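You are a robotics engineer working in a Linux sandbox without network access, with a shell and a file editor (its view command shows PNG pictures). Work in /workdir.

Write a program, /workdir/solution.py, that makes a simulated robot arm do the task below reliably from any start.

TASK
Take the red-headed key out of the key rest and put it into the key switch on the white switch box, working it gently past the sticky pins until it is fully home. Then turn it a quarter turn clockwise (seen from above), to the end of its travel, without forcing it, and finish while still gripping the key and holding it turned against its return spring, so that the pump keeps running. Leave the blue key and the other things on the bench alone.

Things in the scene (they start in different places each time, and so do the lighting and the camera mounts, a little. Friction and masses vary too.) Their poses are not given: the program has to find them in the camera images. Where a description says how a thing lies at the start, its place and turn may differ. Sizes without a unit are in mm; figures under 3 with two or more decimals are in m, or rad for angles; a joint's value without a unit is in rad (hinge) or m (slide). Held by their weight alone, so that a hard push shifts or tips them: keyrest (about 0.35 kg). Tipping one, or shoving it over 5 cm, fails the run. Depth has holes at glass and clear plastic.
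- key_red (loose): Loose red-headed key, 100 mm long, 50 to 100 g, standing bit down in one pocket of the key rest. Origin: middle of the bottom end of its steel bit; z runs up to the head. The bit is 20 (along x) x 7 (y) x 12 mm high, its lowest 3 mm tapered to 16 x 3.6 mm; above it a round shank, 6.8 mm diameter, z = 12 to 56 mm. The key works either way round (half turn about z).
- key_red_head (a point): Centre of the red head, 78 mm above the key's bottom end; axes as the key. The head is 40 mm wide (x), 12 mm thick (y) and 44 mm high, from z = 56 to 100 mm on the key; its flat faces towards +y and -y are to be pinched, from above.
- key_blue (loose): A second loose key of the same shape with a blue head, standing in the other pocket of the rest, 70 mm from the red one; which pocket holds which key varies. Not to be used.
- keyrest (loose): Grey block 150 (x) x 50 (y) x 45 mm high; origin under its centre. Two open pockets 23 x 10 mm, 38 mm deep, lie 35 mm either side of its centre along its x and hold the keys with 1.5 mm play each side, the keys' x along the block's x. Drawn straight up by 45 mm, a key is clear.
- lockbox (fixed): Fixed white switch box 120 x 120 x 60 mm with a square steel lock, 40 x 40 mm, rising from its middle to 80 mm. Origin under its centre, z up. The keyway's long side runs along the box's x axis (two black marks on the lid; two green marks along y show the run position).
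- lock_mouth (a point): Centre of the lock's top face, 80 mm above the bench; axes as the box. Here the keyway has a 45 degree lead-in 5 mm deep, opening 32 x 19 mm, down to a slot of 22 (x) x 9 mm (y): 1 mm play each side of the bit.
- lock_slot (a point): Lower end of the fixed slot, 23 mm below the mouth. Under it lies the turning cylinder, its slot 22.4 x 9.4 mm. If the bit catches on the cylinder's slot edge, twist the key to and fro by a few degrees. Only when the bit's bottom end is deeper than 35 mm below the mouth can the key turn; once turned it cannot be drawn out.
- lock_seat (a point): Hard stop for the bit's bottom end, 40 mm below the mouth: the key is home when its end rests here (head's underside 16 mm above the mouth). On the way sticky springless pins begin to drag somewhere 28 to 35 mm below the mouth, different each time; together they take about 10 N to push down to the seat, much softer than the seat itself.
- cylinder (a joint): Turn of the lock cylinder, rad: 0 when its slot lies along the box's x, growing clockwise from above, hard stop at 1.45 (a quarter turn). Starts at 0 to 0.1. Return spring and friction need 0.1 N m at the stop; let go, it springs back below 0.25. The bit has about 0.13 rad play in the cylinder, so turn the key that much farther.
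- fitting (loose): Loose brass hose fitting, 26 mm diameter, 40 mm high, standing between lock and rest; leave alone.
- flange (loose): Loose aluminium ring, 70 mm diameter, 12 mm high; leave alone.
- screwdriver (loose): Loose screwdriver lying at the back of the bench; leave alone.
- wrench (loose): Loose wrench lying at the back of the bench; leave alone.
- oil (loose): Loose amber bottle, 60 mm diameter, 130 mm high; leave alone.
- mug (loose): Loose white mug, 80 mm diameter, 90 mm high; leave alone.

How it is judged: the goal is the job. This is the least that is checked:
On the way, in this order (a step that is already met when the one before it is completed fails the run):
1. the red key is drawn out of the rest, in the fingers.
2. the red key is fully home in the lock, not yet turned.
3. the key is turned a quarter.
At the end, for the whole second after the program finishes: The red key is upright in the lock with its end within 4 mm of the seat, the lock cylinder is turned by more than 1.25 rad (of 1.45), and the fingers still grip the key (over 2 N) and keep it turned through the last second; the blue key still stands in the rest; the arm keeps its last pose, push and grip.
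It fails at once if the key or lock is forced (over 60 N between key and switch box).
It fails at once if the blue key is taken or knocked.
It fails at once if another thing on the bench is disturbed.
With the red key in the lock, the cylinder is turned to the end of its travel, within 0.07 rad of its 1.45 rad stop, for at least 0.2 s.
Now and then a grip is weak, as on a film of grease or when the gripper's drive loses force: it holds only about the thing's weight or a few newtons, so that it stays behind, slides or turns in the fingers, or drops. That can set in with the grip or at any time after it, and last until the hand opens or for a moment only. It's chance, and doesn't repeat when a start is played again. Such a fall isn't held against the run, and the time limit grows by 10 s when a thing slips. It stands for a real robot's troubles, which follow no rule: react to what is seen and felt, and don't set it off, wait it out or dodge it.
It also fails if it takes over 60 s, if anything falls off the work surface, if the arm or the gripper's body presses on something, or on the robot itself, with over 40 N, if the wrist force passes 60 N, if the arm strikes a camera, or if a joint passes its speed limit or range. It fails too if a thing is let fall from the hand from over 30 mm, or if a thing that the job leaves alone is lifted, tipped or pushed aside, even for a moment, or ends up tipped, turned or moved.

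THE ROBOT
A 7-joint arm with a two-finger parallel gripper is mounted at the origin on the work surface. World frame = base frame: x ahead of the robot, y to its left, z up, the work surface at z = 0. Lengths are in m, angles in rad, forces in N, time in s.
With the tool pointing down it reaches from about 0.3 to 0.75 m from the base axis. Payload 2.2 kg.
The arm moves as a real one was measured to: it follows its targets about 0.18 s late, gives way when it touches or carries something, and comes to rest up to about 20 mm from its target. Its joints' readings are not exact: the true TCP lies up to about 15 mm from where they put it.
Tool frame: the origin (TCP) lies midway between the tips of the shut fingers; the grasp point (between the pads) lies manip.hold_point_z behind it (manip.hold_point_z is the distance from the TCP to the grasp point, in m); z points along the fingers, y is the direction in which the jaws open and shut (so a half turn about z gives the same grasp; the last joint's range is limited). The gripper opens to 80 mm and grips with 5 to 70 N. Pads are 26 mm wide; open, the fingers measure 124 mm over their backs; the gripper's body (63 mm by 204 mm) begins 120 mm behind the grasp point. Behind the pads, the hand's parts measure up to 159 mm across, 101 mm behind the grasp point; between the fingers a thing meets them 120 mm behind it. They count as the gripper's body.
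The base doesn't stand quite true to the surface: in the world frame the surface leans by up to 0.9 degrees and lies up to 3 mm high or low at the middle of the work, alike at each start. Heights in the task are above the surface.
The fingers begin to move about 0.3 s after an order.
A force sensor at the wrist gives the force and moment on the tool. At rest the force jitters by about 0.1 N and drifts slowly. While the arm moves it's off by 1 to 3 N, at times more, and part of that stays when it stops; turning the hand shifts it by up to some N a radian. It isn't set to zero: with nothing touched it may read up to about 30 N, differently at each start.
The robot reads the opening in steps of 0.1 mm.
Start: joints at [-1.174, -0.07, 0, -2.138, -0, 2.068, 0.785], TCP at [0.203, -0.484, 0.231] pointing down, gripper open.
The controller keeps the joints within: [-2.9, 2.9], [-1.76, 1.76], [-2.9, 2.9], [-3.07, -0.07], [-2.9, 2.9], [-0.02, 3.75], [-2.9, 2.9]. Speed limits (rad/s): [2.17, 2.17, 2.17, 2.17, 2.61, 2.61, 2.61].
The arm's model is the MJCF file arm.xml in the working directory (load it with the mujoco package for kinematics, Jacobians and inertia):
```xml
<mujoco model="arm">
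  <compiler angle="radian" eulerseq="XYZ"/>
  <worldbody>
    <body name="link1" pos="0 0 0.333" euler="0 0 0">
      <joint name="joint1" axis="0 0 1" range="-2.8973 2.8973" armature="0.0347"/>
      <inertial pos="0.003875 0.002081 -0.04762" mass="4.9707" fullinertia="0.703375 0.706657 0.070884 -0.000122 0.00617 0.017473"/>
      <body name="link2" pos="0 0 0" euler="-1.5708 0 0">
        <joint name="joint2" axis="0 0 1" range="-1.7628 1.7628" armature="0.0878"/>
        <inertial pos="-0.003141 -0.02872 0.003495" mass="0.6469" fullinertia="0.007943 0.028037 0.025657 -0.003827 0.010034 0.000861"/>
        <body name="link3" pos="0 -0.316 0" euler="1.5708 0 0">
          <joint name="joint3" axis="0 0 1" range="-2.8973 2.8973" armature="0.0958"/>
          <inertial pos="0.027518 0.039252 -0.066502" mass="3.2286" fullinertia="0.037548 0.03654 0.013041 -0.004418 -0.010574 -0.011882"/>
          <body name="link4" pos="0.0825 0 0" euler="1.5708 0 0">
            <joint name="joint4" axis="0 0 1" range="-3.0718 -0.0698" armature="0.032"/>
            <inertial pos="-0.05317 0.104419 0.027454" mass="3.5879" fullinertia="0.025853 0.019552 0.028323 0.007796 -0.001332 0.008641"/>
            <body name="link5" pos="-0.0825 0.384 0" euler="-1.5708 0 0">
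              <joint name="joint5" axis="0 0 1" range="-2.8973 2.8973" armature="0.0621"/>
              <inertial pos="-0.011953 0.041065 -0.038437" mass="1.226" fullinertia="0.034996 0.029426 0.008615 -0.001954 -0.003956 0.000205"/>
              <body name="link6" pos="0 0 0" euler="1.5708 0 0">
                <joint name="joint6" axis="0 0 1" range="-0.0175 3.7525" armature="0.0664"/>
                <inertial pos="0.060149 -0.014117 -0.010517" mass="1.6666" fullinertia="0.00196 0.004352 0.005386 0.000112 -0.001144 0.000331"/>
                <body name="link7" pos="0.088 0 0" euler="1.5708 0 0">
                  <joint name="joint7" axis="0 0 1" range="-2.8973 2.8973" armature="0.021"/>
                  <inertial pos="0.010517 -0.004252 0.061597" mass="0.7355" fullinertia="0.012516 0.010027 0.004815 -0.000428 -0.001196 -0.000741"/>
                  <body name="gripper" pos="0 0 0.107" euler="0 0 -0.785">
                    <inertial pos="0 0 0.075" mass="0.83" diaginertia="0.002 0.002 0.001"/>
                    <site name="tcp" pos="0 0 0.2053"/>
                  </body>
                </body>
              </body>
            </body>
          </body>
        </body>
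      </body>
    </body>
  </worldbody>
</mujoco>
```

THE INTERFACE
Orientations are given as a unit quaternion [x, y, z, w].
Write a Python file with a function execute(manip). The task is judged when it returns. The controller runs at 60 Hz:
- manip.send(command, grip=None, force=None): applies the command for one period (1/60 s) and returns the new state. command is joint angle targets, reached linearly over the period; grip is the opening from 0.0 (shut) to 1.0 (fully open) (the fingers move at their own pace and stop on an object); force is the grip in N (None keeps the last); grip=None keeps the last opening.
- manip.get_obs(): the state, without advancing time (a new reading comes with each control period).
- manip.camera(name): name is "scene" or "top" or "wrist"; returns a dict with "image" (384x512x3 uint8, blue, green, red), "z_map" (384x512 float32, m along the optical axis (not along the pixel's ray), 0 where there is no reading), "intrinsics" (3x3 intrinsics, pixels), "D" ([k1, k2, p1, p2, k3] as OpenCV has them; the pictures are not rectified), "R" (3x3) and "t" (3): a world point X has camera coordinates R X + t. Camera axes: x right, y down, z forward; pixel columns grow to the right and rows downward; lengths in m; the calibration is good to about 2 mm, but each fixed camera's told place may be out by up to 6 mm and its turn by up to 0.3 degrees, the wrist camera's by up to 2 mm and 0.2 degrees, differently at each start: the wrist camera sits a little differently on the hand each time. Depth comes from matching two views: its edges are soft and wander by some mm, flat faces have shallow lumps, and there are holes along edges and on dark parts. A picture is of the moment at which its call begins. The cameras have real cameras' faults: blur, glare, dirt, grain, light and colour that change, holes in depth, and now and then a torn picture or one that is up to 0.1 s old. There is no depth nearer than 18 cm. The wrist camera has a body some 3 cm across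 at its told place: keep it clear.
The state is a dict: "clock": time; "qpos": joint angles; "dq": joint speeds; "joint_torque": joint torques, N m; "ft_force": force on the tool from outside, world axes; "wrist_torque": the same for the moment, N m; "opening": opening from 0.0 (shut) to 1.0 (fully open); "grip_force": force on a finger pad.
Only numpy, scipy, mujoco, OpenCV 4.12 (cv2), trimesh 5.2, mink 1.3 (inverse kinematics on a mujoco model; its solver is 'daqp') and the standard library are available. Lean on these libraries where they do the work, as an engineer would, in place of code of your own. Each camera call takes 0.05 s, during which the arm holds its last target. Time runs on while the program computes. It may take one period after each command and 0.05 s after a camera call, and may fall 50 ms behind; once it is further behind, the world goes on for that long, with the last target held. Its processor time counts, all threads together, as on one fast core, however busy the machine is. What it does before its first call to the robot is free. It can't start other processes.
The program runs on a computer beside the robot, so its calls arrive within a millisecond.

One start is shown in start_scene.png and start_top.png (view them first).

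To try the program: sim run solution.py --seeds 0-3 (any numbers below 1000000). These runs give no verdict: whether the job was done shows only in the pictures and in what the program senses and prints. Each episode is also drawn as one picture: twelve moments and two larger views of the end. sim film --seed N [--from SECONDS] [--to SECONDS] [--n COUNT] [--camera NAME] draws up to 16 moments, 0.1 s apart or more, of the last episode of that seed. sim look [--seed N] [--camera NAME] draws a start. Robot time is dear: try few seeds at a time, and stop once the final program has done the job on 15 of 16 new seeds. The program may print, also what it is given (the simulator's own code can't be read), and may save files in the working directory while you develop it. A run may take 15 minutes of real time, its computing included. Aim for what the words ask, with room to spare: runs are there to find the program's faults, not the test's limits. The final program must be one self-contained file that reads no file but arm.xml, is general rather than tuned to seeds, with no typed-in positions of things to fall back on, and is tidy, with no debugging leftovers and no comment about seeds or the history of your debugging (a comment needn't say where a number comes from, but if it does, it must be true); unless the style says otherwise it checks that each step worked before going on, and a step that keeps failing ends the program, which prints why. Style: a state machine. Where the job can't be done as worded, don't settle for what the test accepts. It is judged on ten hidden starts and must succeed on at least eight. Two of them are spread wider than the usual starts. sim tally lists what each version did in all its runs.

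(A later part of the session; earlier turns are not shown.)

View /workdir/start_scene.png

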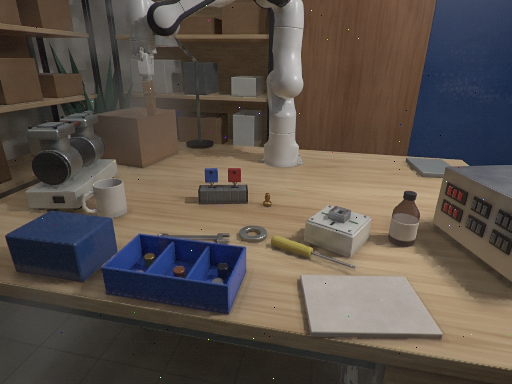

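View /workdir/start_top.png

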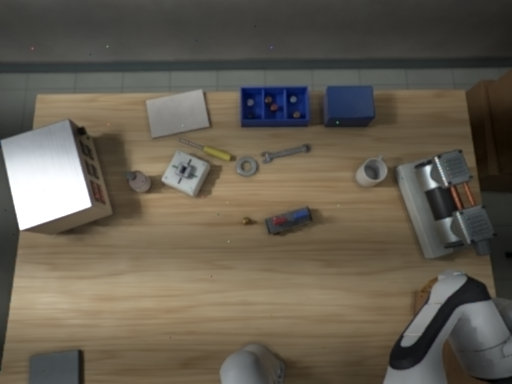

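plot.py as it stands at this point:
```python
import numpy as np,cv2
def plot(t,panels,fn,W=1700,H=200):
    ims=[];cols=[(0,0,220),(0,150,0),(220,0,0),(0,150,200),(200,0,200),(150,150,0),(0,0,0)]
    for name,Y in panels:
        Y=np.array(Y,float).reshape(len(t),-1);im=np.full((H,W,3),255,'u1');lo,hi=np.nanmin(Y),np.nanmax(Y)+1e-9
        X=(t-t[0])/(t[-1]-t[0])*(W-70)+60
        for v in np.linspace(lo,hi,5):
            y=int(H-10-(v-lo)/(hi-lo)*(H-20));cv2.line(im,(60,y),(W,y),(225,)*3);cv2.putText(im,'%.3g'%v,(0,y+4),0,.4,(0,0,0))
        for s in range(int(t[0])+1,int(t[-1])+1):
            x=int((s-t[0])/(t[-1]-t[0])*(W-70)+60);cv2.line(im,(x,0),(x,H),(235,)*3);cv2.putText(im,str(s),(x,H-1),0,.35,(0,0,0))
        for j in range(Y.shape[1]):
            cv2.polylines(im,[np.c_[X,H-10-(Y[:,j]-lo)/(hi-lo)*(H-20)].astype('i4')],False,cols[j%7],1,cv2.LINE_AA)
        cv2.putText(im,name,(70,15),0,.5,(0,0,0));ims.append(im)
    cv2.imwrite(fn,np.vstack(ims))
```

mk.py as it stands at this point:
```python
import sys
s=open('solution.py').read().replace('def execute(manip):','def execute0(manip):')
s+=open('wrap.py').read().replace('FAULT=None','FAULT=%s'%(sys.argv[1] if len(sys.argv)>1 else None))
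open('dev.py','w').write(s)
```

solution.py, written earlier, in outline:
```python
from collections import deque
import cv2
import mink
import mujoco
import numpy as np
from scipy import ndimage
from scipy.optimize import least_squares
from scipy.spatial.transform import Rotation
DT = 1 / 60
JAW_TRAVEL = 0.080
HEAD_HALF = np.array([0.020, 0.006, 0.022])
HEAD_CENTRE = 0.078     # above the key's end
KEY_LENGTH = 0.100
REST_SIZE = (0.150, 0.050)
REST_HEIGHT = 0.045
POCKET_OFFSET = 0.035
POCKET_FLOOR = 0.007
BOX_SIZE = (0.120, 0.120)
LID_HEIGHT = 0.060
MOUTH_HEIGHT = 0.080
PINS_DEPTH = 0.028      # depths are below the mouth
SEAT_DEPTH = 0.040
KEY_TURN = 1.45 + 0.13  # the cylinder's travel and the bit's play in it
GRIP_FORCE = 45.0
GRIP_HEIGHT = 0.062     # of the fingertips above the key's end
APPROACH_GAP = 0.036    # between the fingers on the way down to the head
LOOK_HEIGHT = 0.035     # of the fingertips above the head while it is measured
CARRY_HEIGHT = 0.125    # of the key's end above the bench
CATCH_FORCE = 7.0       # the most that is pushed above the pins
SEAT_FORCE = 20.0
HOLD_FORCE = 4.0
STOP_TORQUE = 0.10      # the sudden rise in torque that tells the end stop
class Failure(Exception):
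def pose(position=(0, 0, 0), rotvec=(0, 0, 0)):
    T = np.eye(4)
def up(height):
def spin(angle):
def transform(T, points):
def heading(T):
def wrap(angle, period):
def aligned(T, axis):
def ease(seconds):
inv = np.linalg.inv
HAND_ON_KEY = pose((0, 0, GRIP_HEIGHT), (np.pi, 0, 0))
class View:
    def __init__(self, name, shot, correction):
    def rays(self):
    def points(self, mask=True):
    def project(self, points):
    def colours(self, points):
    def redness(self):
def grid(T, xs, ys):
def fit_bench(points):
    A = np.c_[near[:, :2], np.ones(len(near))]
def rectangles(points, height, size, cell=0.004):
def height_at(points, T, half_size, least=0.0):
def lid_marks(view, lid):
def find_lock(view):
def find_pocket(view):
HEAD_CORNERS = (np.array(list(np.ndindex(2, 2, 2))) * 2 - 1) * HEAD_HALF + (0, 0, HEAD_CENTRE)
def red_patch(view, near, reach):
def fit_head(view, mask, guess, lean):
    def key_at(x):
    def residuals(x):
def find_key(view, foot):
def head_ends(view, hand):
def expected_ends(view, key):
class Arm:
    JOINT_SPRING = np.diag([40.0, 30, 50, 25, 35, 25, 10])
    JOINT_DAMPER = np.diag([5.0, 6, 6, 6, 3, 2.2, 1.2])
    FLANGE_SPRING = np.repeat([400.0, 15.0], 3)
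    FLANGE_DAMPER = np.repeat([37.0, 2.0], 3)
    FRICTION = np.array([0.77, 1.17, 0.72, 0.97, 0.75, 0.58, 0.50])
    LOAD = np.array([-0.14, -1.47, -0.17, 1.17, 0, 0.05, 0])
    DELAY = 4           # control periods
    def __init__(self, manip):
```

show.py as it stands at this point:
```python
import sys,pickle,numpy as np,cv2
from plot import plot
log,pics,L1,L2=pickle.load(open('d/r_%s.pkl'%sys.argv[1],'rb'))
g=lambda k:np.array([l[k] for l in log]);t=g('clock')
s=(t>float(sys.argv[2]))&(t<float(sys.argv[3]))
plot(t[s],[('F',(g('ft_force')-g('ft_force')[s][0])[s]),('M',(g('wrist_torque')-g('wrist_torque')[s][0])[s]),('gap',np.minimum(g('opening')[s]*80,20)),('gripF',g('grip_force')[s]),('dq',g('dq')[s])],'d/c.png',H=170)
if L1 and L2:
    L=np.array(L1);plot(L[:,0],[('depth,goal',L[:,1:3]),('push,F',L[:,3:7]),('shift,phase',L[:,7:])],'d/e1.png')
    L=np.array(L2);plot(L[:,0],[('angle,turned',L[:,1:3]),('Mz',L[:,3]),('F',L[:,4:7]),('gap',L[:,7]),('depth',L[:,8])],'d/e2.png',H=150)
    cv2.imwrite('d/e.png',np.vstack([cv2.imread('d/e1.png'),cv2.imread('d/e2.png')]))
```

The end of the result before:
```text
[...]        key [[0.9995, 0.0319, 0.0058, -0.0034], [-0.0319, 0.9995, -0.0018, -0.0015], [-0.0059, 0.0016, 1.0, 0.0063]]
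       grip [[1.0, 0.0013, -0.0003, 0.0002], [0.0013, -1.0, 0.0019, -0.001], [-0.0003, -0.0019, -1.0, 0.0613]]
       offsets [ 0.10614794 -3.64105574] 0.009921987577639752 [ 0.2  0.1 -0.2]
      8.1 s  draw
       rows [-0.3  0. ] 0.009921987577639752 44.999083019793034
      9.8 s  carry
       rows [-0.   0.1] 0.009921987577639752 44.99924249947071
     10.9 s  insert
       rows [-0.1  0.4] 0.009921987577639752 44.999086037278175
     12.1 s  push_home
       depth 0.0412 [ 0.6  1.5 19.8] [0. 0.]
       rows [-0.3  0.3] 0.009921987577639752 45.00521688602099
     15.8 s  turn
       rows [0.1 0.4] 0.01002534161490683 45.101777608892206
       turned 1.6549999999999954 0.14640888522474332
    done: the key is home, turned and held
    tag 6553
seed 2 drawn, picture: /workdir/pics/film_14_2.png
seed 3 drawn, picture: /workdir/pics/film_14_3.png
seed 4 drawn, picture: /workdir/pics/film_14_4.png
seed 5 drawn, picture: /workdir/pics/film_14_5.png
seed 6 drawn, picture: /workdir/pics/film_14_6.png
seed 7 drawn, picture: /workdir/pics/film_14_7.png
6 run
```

```bash
cd /workdir; python show.py 7202 8 12; cp d/c.png d/c0.png;  python show.py 247 7 45; cat > weak.py <<'E'
import pickle,glob,numpy as np,sys
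for f in (['d/r_%s.pkl'%a for a in sys.argv[1:]] or sorted(glob.glob('d/r_*'))):
    log=pickle.load(open(f,'rb'))[0];g=lambda k:np.array([l[k] for l in log]);t,F,o=g('clock'),g('grip_force'),g('opening')*80
    from scipy import ndimage
    lab,n=ndimage.label((o<20)&(F<30))
    print(f,[(round(t[lab==i][0],2),round(np.ptp(t[lab==i]),2),round(np.median(F[lab==i]),1),round(np.median(o[lab==i]),1)) for i in range(1,n+1) if np.ptp(t[lab==i])>.17].__repr__().replace('np.float64',''))
E
python weak.py
```

View /workdir/d/c.png

```text
d/r_247.pkl [((8.48), (1.87), (9.2), (11.5)), ((15.23), (1.93), (3.1), (11.8))]
d/r_253.pkl []
d/r_595.pkl []
d/r_6074.pkl []
d/r_6553.pkl []
d/r_7202.pkl [((9.05), (1.93), (4.9), (11.6))]
d/r_7410.pkl [((15.67), (1.43), (2.5), (11.8))]
d/r_8003.pkl []
```

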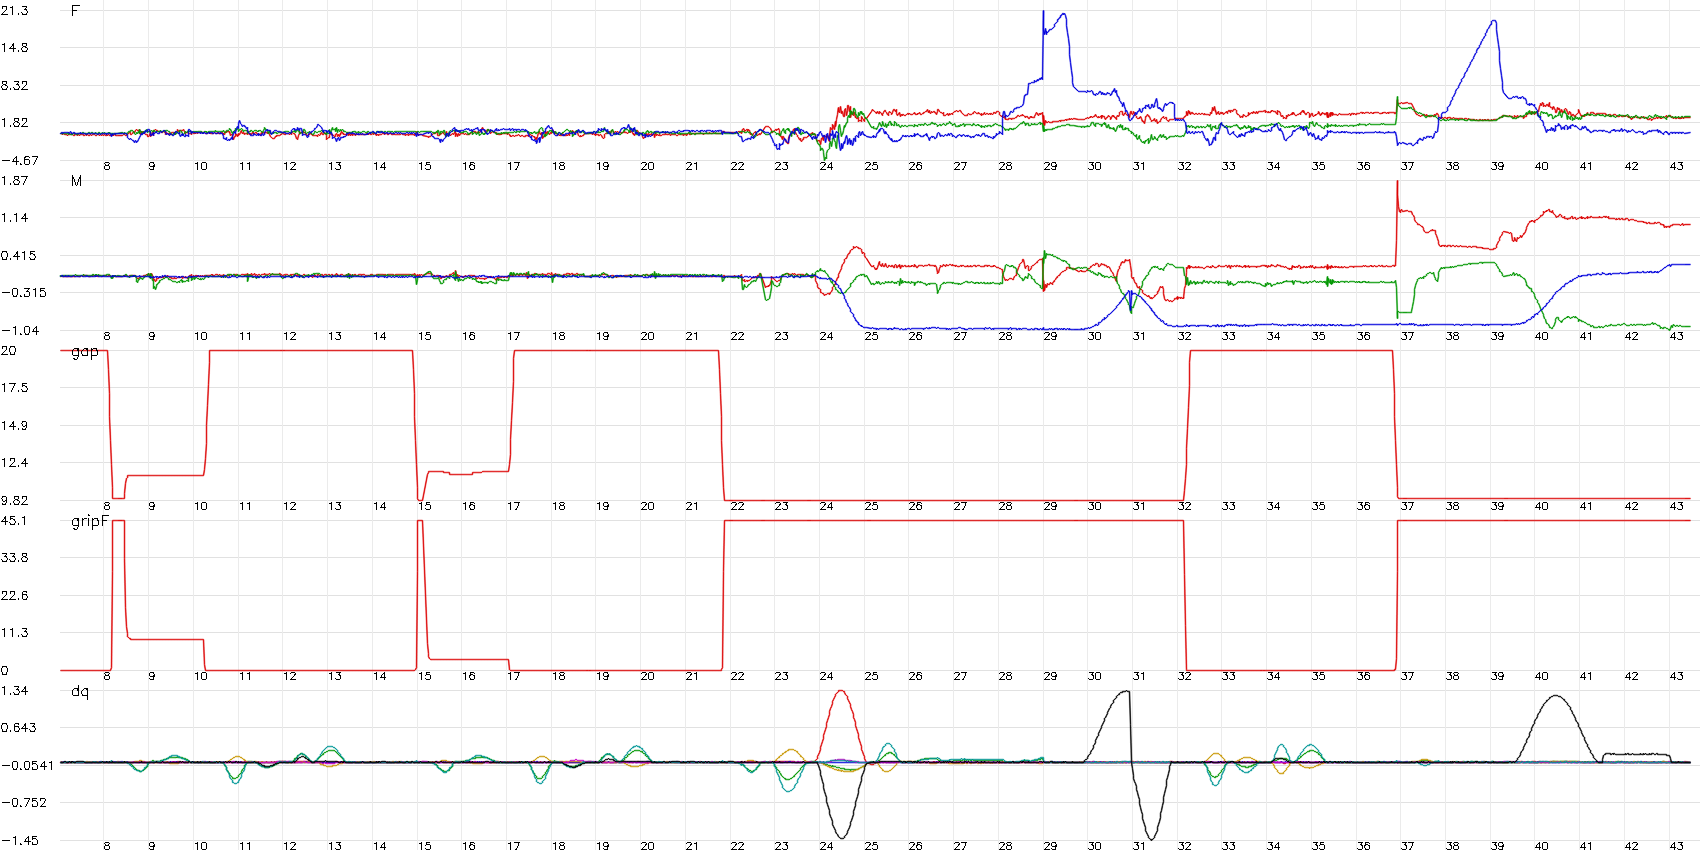

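```bash
cd /workdir; cat > wrap.py <<'E'

FAULT=None
def execute(manip):
    import pickle
    log=[];pics=[];S={'t':{}, 'grip':1.0}
    def hook(name):
        f=getattr(Job,name)
        def g(self): S['t'].setdefault(name,manip.get_obs()['clock']);return f(self)
        g.__name__=name;setattr(Job,name,g)
    for n in ('carry','insert','push_home','turn','draw'): hook(n)
    class W:
        hold_point_z=manip.hold_point_z
        def get_obs(s): return manip.get_obs()
        def send(s,c,**k):
            if FAULT:
                kind,state,delay,dur=FAULT[S['id']%len(FAULT)]
                if k.get('grip') is not None: S['grip']=k['grip']
                t=manip.get_obs()['clock']-S['t'].get(state,1e9)-delay
                if 0<t<dur and not S.get('over'):
                    if not S.get('on'): print('   INJECT',kind,state,delay)
                    S['on']=1
                    if S['grip']>0: S['over']=1
                    elif kind=='drop': k=dict(grip=0.2,force=45)
                    else: k=dict(grip=0.,force=5)
                elif S.pop('on',0): k=dict(grip=S['grip'],force=45)
            o=manip.send(c,**k);log.append(dict(o,cmd=c));return o
        def camera(s,n):
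            p=manip.camera(n);pics.append((n,p,log[-1] if log else None));S.setdefault('id',int(abs(p['t'][0]*1e6)%1e4));return p
    try: execute0(W())
    finally:
        if FAULT:
            for i in range(30): manip.send(log[-1]['cmd'])
        print('tag',S['id'])
        pickle.dump((log,pics,globals().get('LOG'),globals().get('LOG2')),open('d/r_%s.pkl'%S['id'],'wb'))
E
python - <<'E'
import pickle,numpy as np
from plot import plot
P=[]
for tag in (247,8003,595):
    log=pickle.load(open('d/r_%d.pkl'%tag,'rb'))[0][-270:];g=lambda k:np.array([l[k] for l in log])
    P.append((str(tag),np.c_[g('joint_torque')[:,6],g('wrist_torque')[:,2]-g('wrist_torque')[0,2]]))
plot(np.arange(270)/60,P,'d/c.png',H=250)
E
python mk.py "[('drop','carry',0.35,0.4)]"; sim run dev.py --seeds 8-9 | grep -v -e rows -e '\[\['
```

View /workdir/d/c.png

```text
seed 8: ran (11.63 s)
  peaks (forces smoothed over 0.04 s; joint_speed as a share of its limit): {'wrist_N': 3.34, 'joint_speed': 0.6}
  printed:
      0.0 s  survey
      0.3 s  measure_lock
       lock [ 0.          0.          0.          0.          0.02541843 -0.02700511
      2.8 s  grasp
       offsets [ 1.07892612 -3.82198504] 0.009921987577639752 [ 0.3 -0.1 -0.4]
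      6.8 s  draw
      8.5 s  carry
       INJECT drop carry 0.35
      9.6 s  insert
    stopped: the key was dropped
    tag 2899
seed 9: ran (13.48 s)
  peaks (forces smoothed over 0.04 s; joint_speed as a share of its limit): {'wrist_N': 2.31, 'joint_speed': 0.72}
  printed:
      0.0 s  survey
      0.3 s  measure_lock
       lock [ 0.          0.          0.          0.          0.02148004 -0.02373865
      4.8 s  grasp
       offsets [ 2.01189843 -0.08835896] 0.009921987577639752 [-0.2  0.1 -0.2]
      8.8 s  draw
     10.4 s  carry
       INJECT drop carry 0.35
     11.7 s  insert
    stopped: the key was dropped
    tag 1885
seed 8 drawn, picture: /workdir/pics/film_16_8.png
seed 9 drawn, picture: /workdir/pics/film_16_9.png
2 run
```

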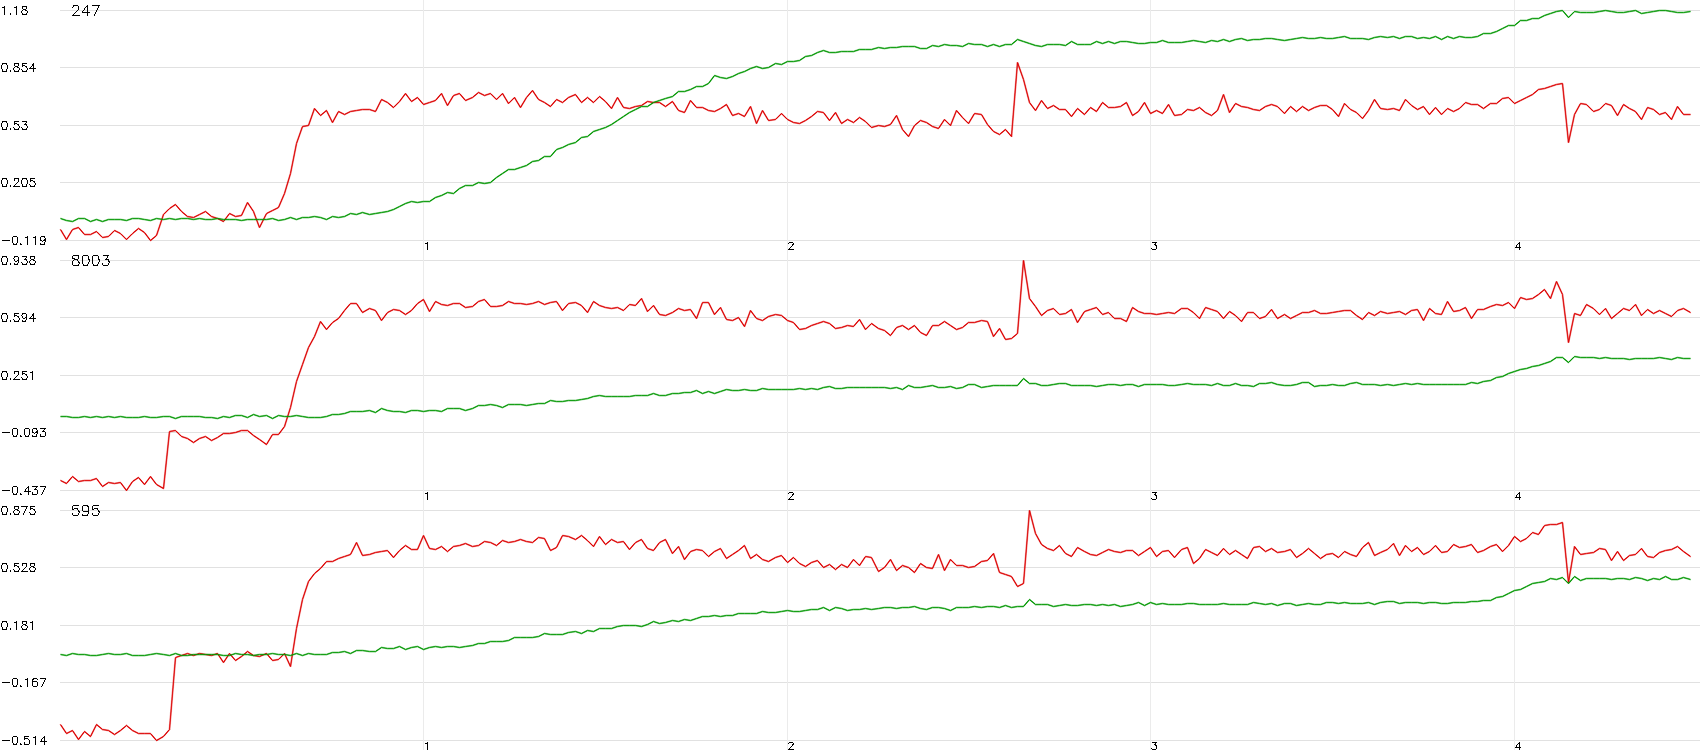

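View /workdir/pics/film_16_8.png

View /workdir/pics/film_16_9.png

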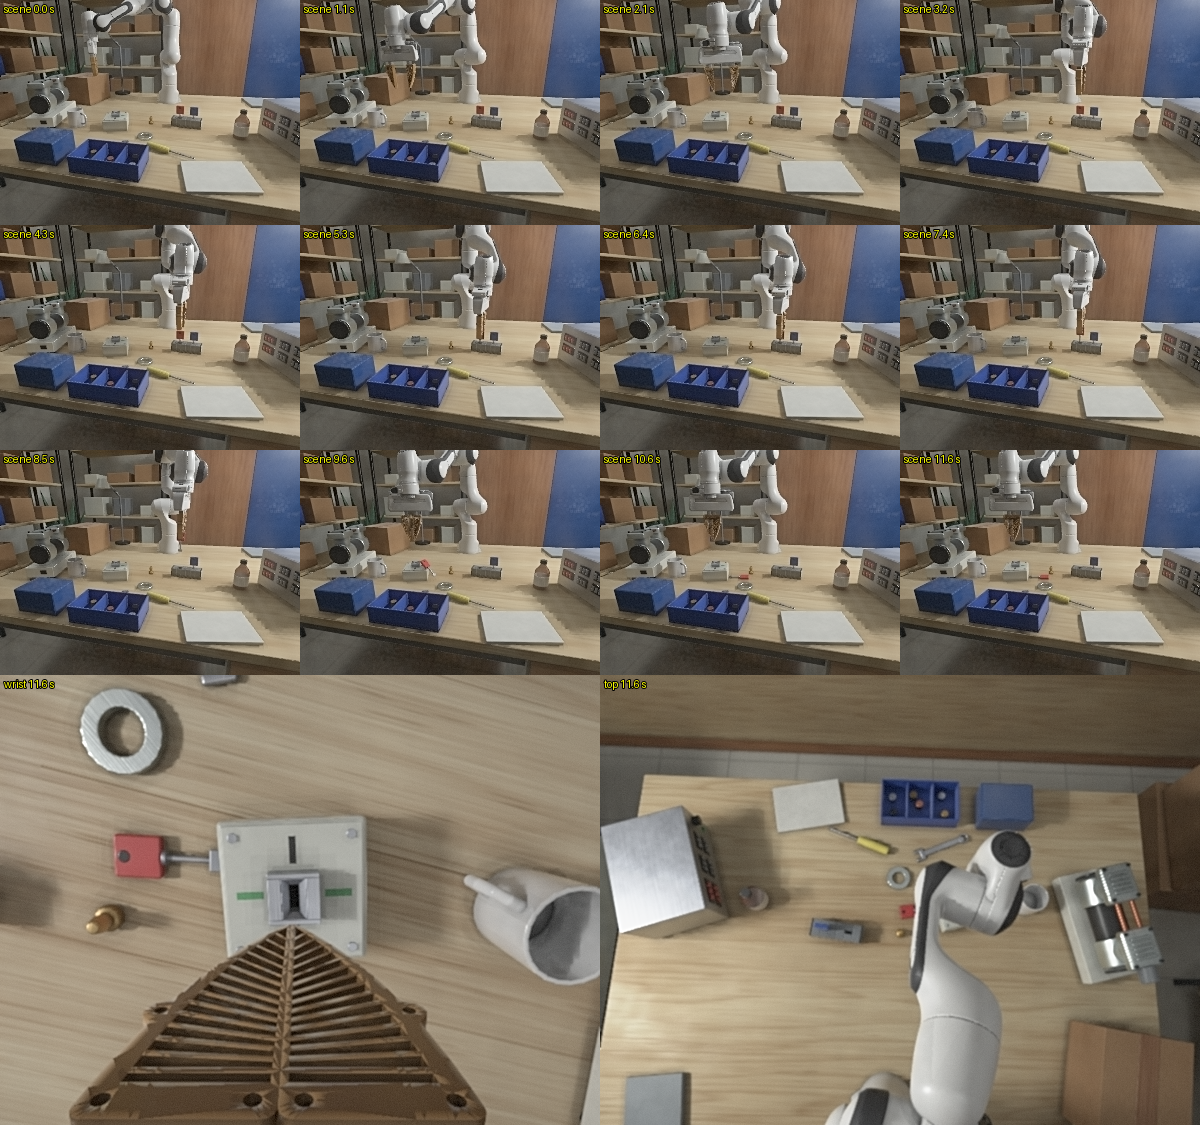

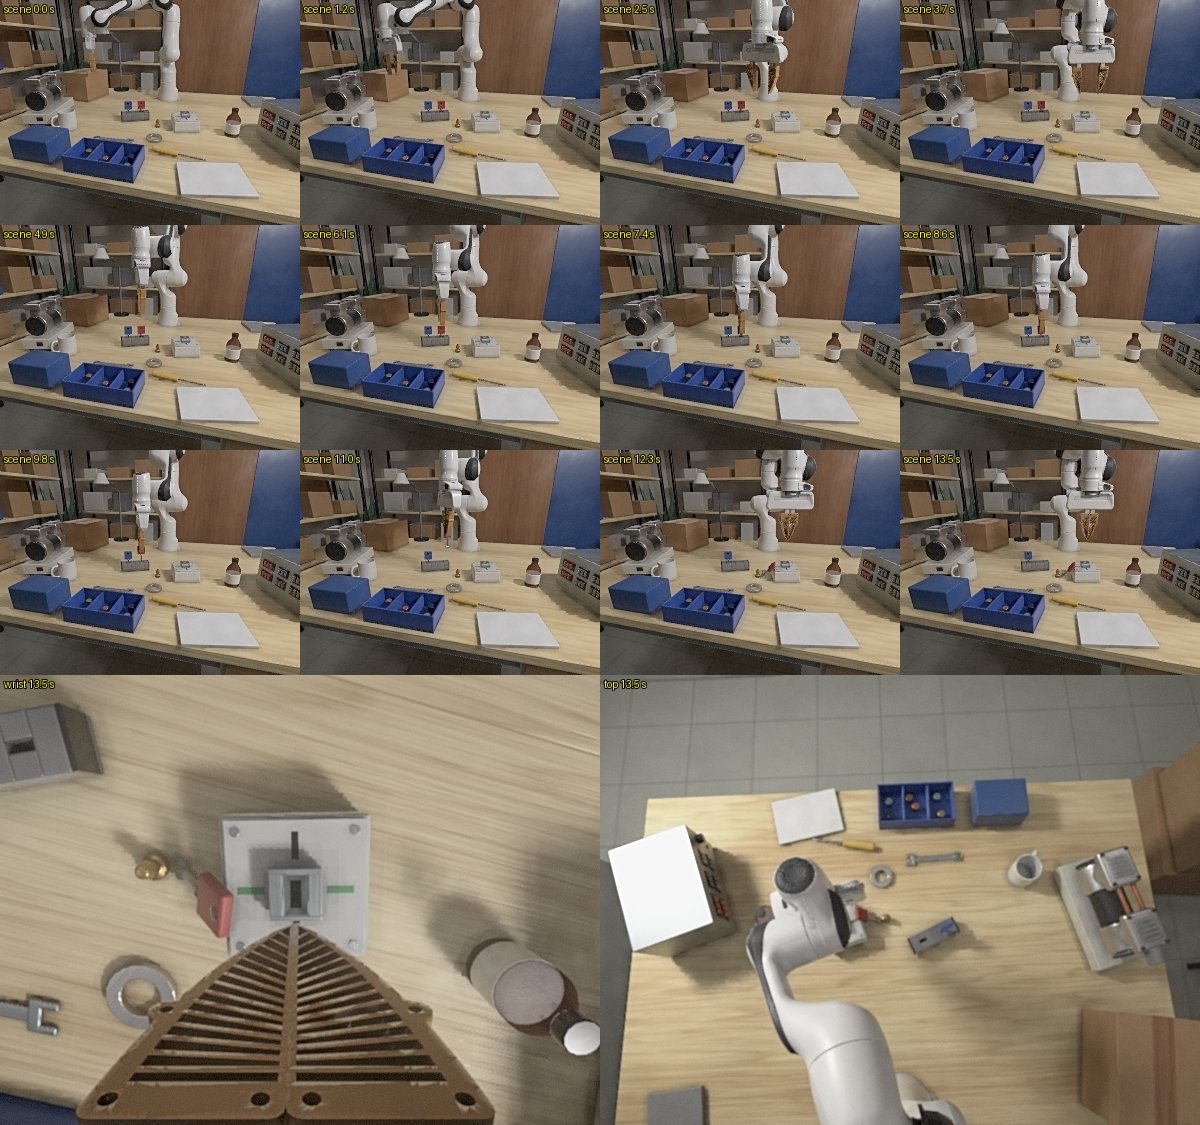

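```bash
cd /workdir; cat > v3.py <<'E'
from solution import *
import pickle,glob
ims=[]
for f in sorted(glob.glob('d/r_*')):
    log,pics,_,_=pickle.load(open(f,'rb'));out=[];sel=[]
    for n,p,o in pics:
        if n=='wrist' and .1<o['opening']<.16:
            v=View(n,p,np.eye(4));sh=np.median(v.redness()[0][:,246:255],1);out.append((sh[218:228].min(),sh[232:296].min(),sh[100:200].max(),sh[318:].max()));sel.append(p['image'][180:330,225:277])
    out=np.array(out);print(f,out[:,:2].min(0).round(2),out[:,2:].max(0).round(2))
    ims+=[sel[0],sel[-3],sel[-1]]
n=len(ims)//15*15
cv2.imwrite('d/a.png',cv2.resize(np.vstack([np.hstack(ims[i:i+15]) for i in range(0,n,15)]),None,fx=2,fy=2))
E
python v3.py
```

View /workdir/d/a.png

```text
d/r_1885.pkl [0.33 0.12] [0.3  0.01]
d/r_247.pkl [0.29 0.33] [0.49 0.  ]
d/r_253.pkl [0.31 0.14] [0.42 0.04]
d/r_2899.pkl [-0.03 -0.05] [0.25 0.04]
d/r_595.pkl [0.25 0.44] [0.46 0.05]
d/r_6074.pkl [0.25 0.21] [ 0.34 -0.07]
d/r_6553.pkl [0.44 0.28] [ 0.43 -0.02]
d/r_7202.pkl [0.3  0.26] [ 0.34 -0.02]
d/r_7410.pkl [0.12 0.52] [ 0.41 -0.05]
d/r_8003.pkl [0.21 0.18] [0.31 0.03]
```

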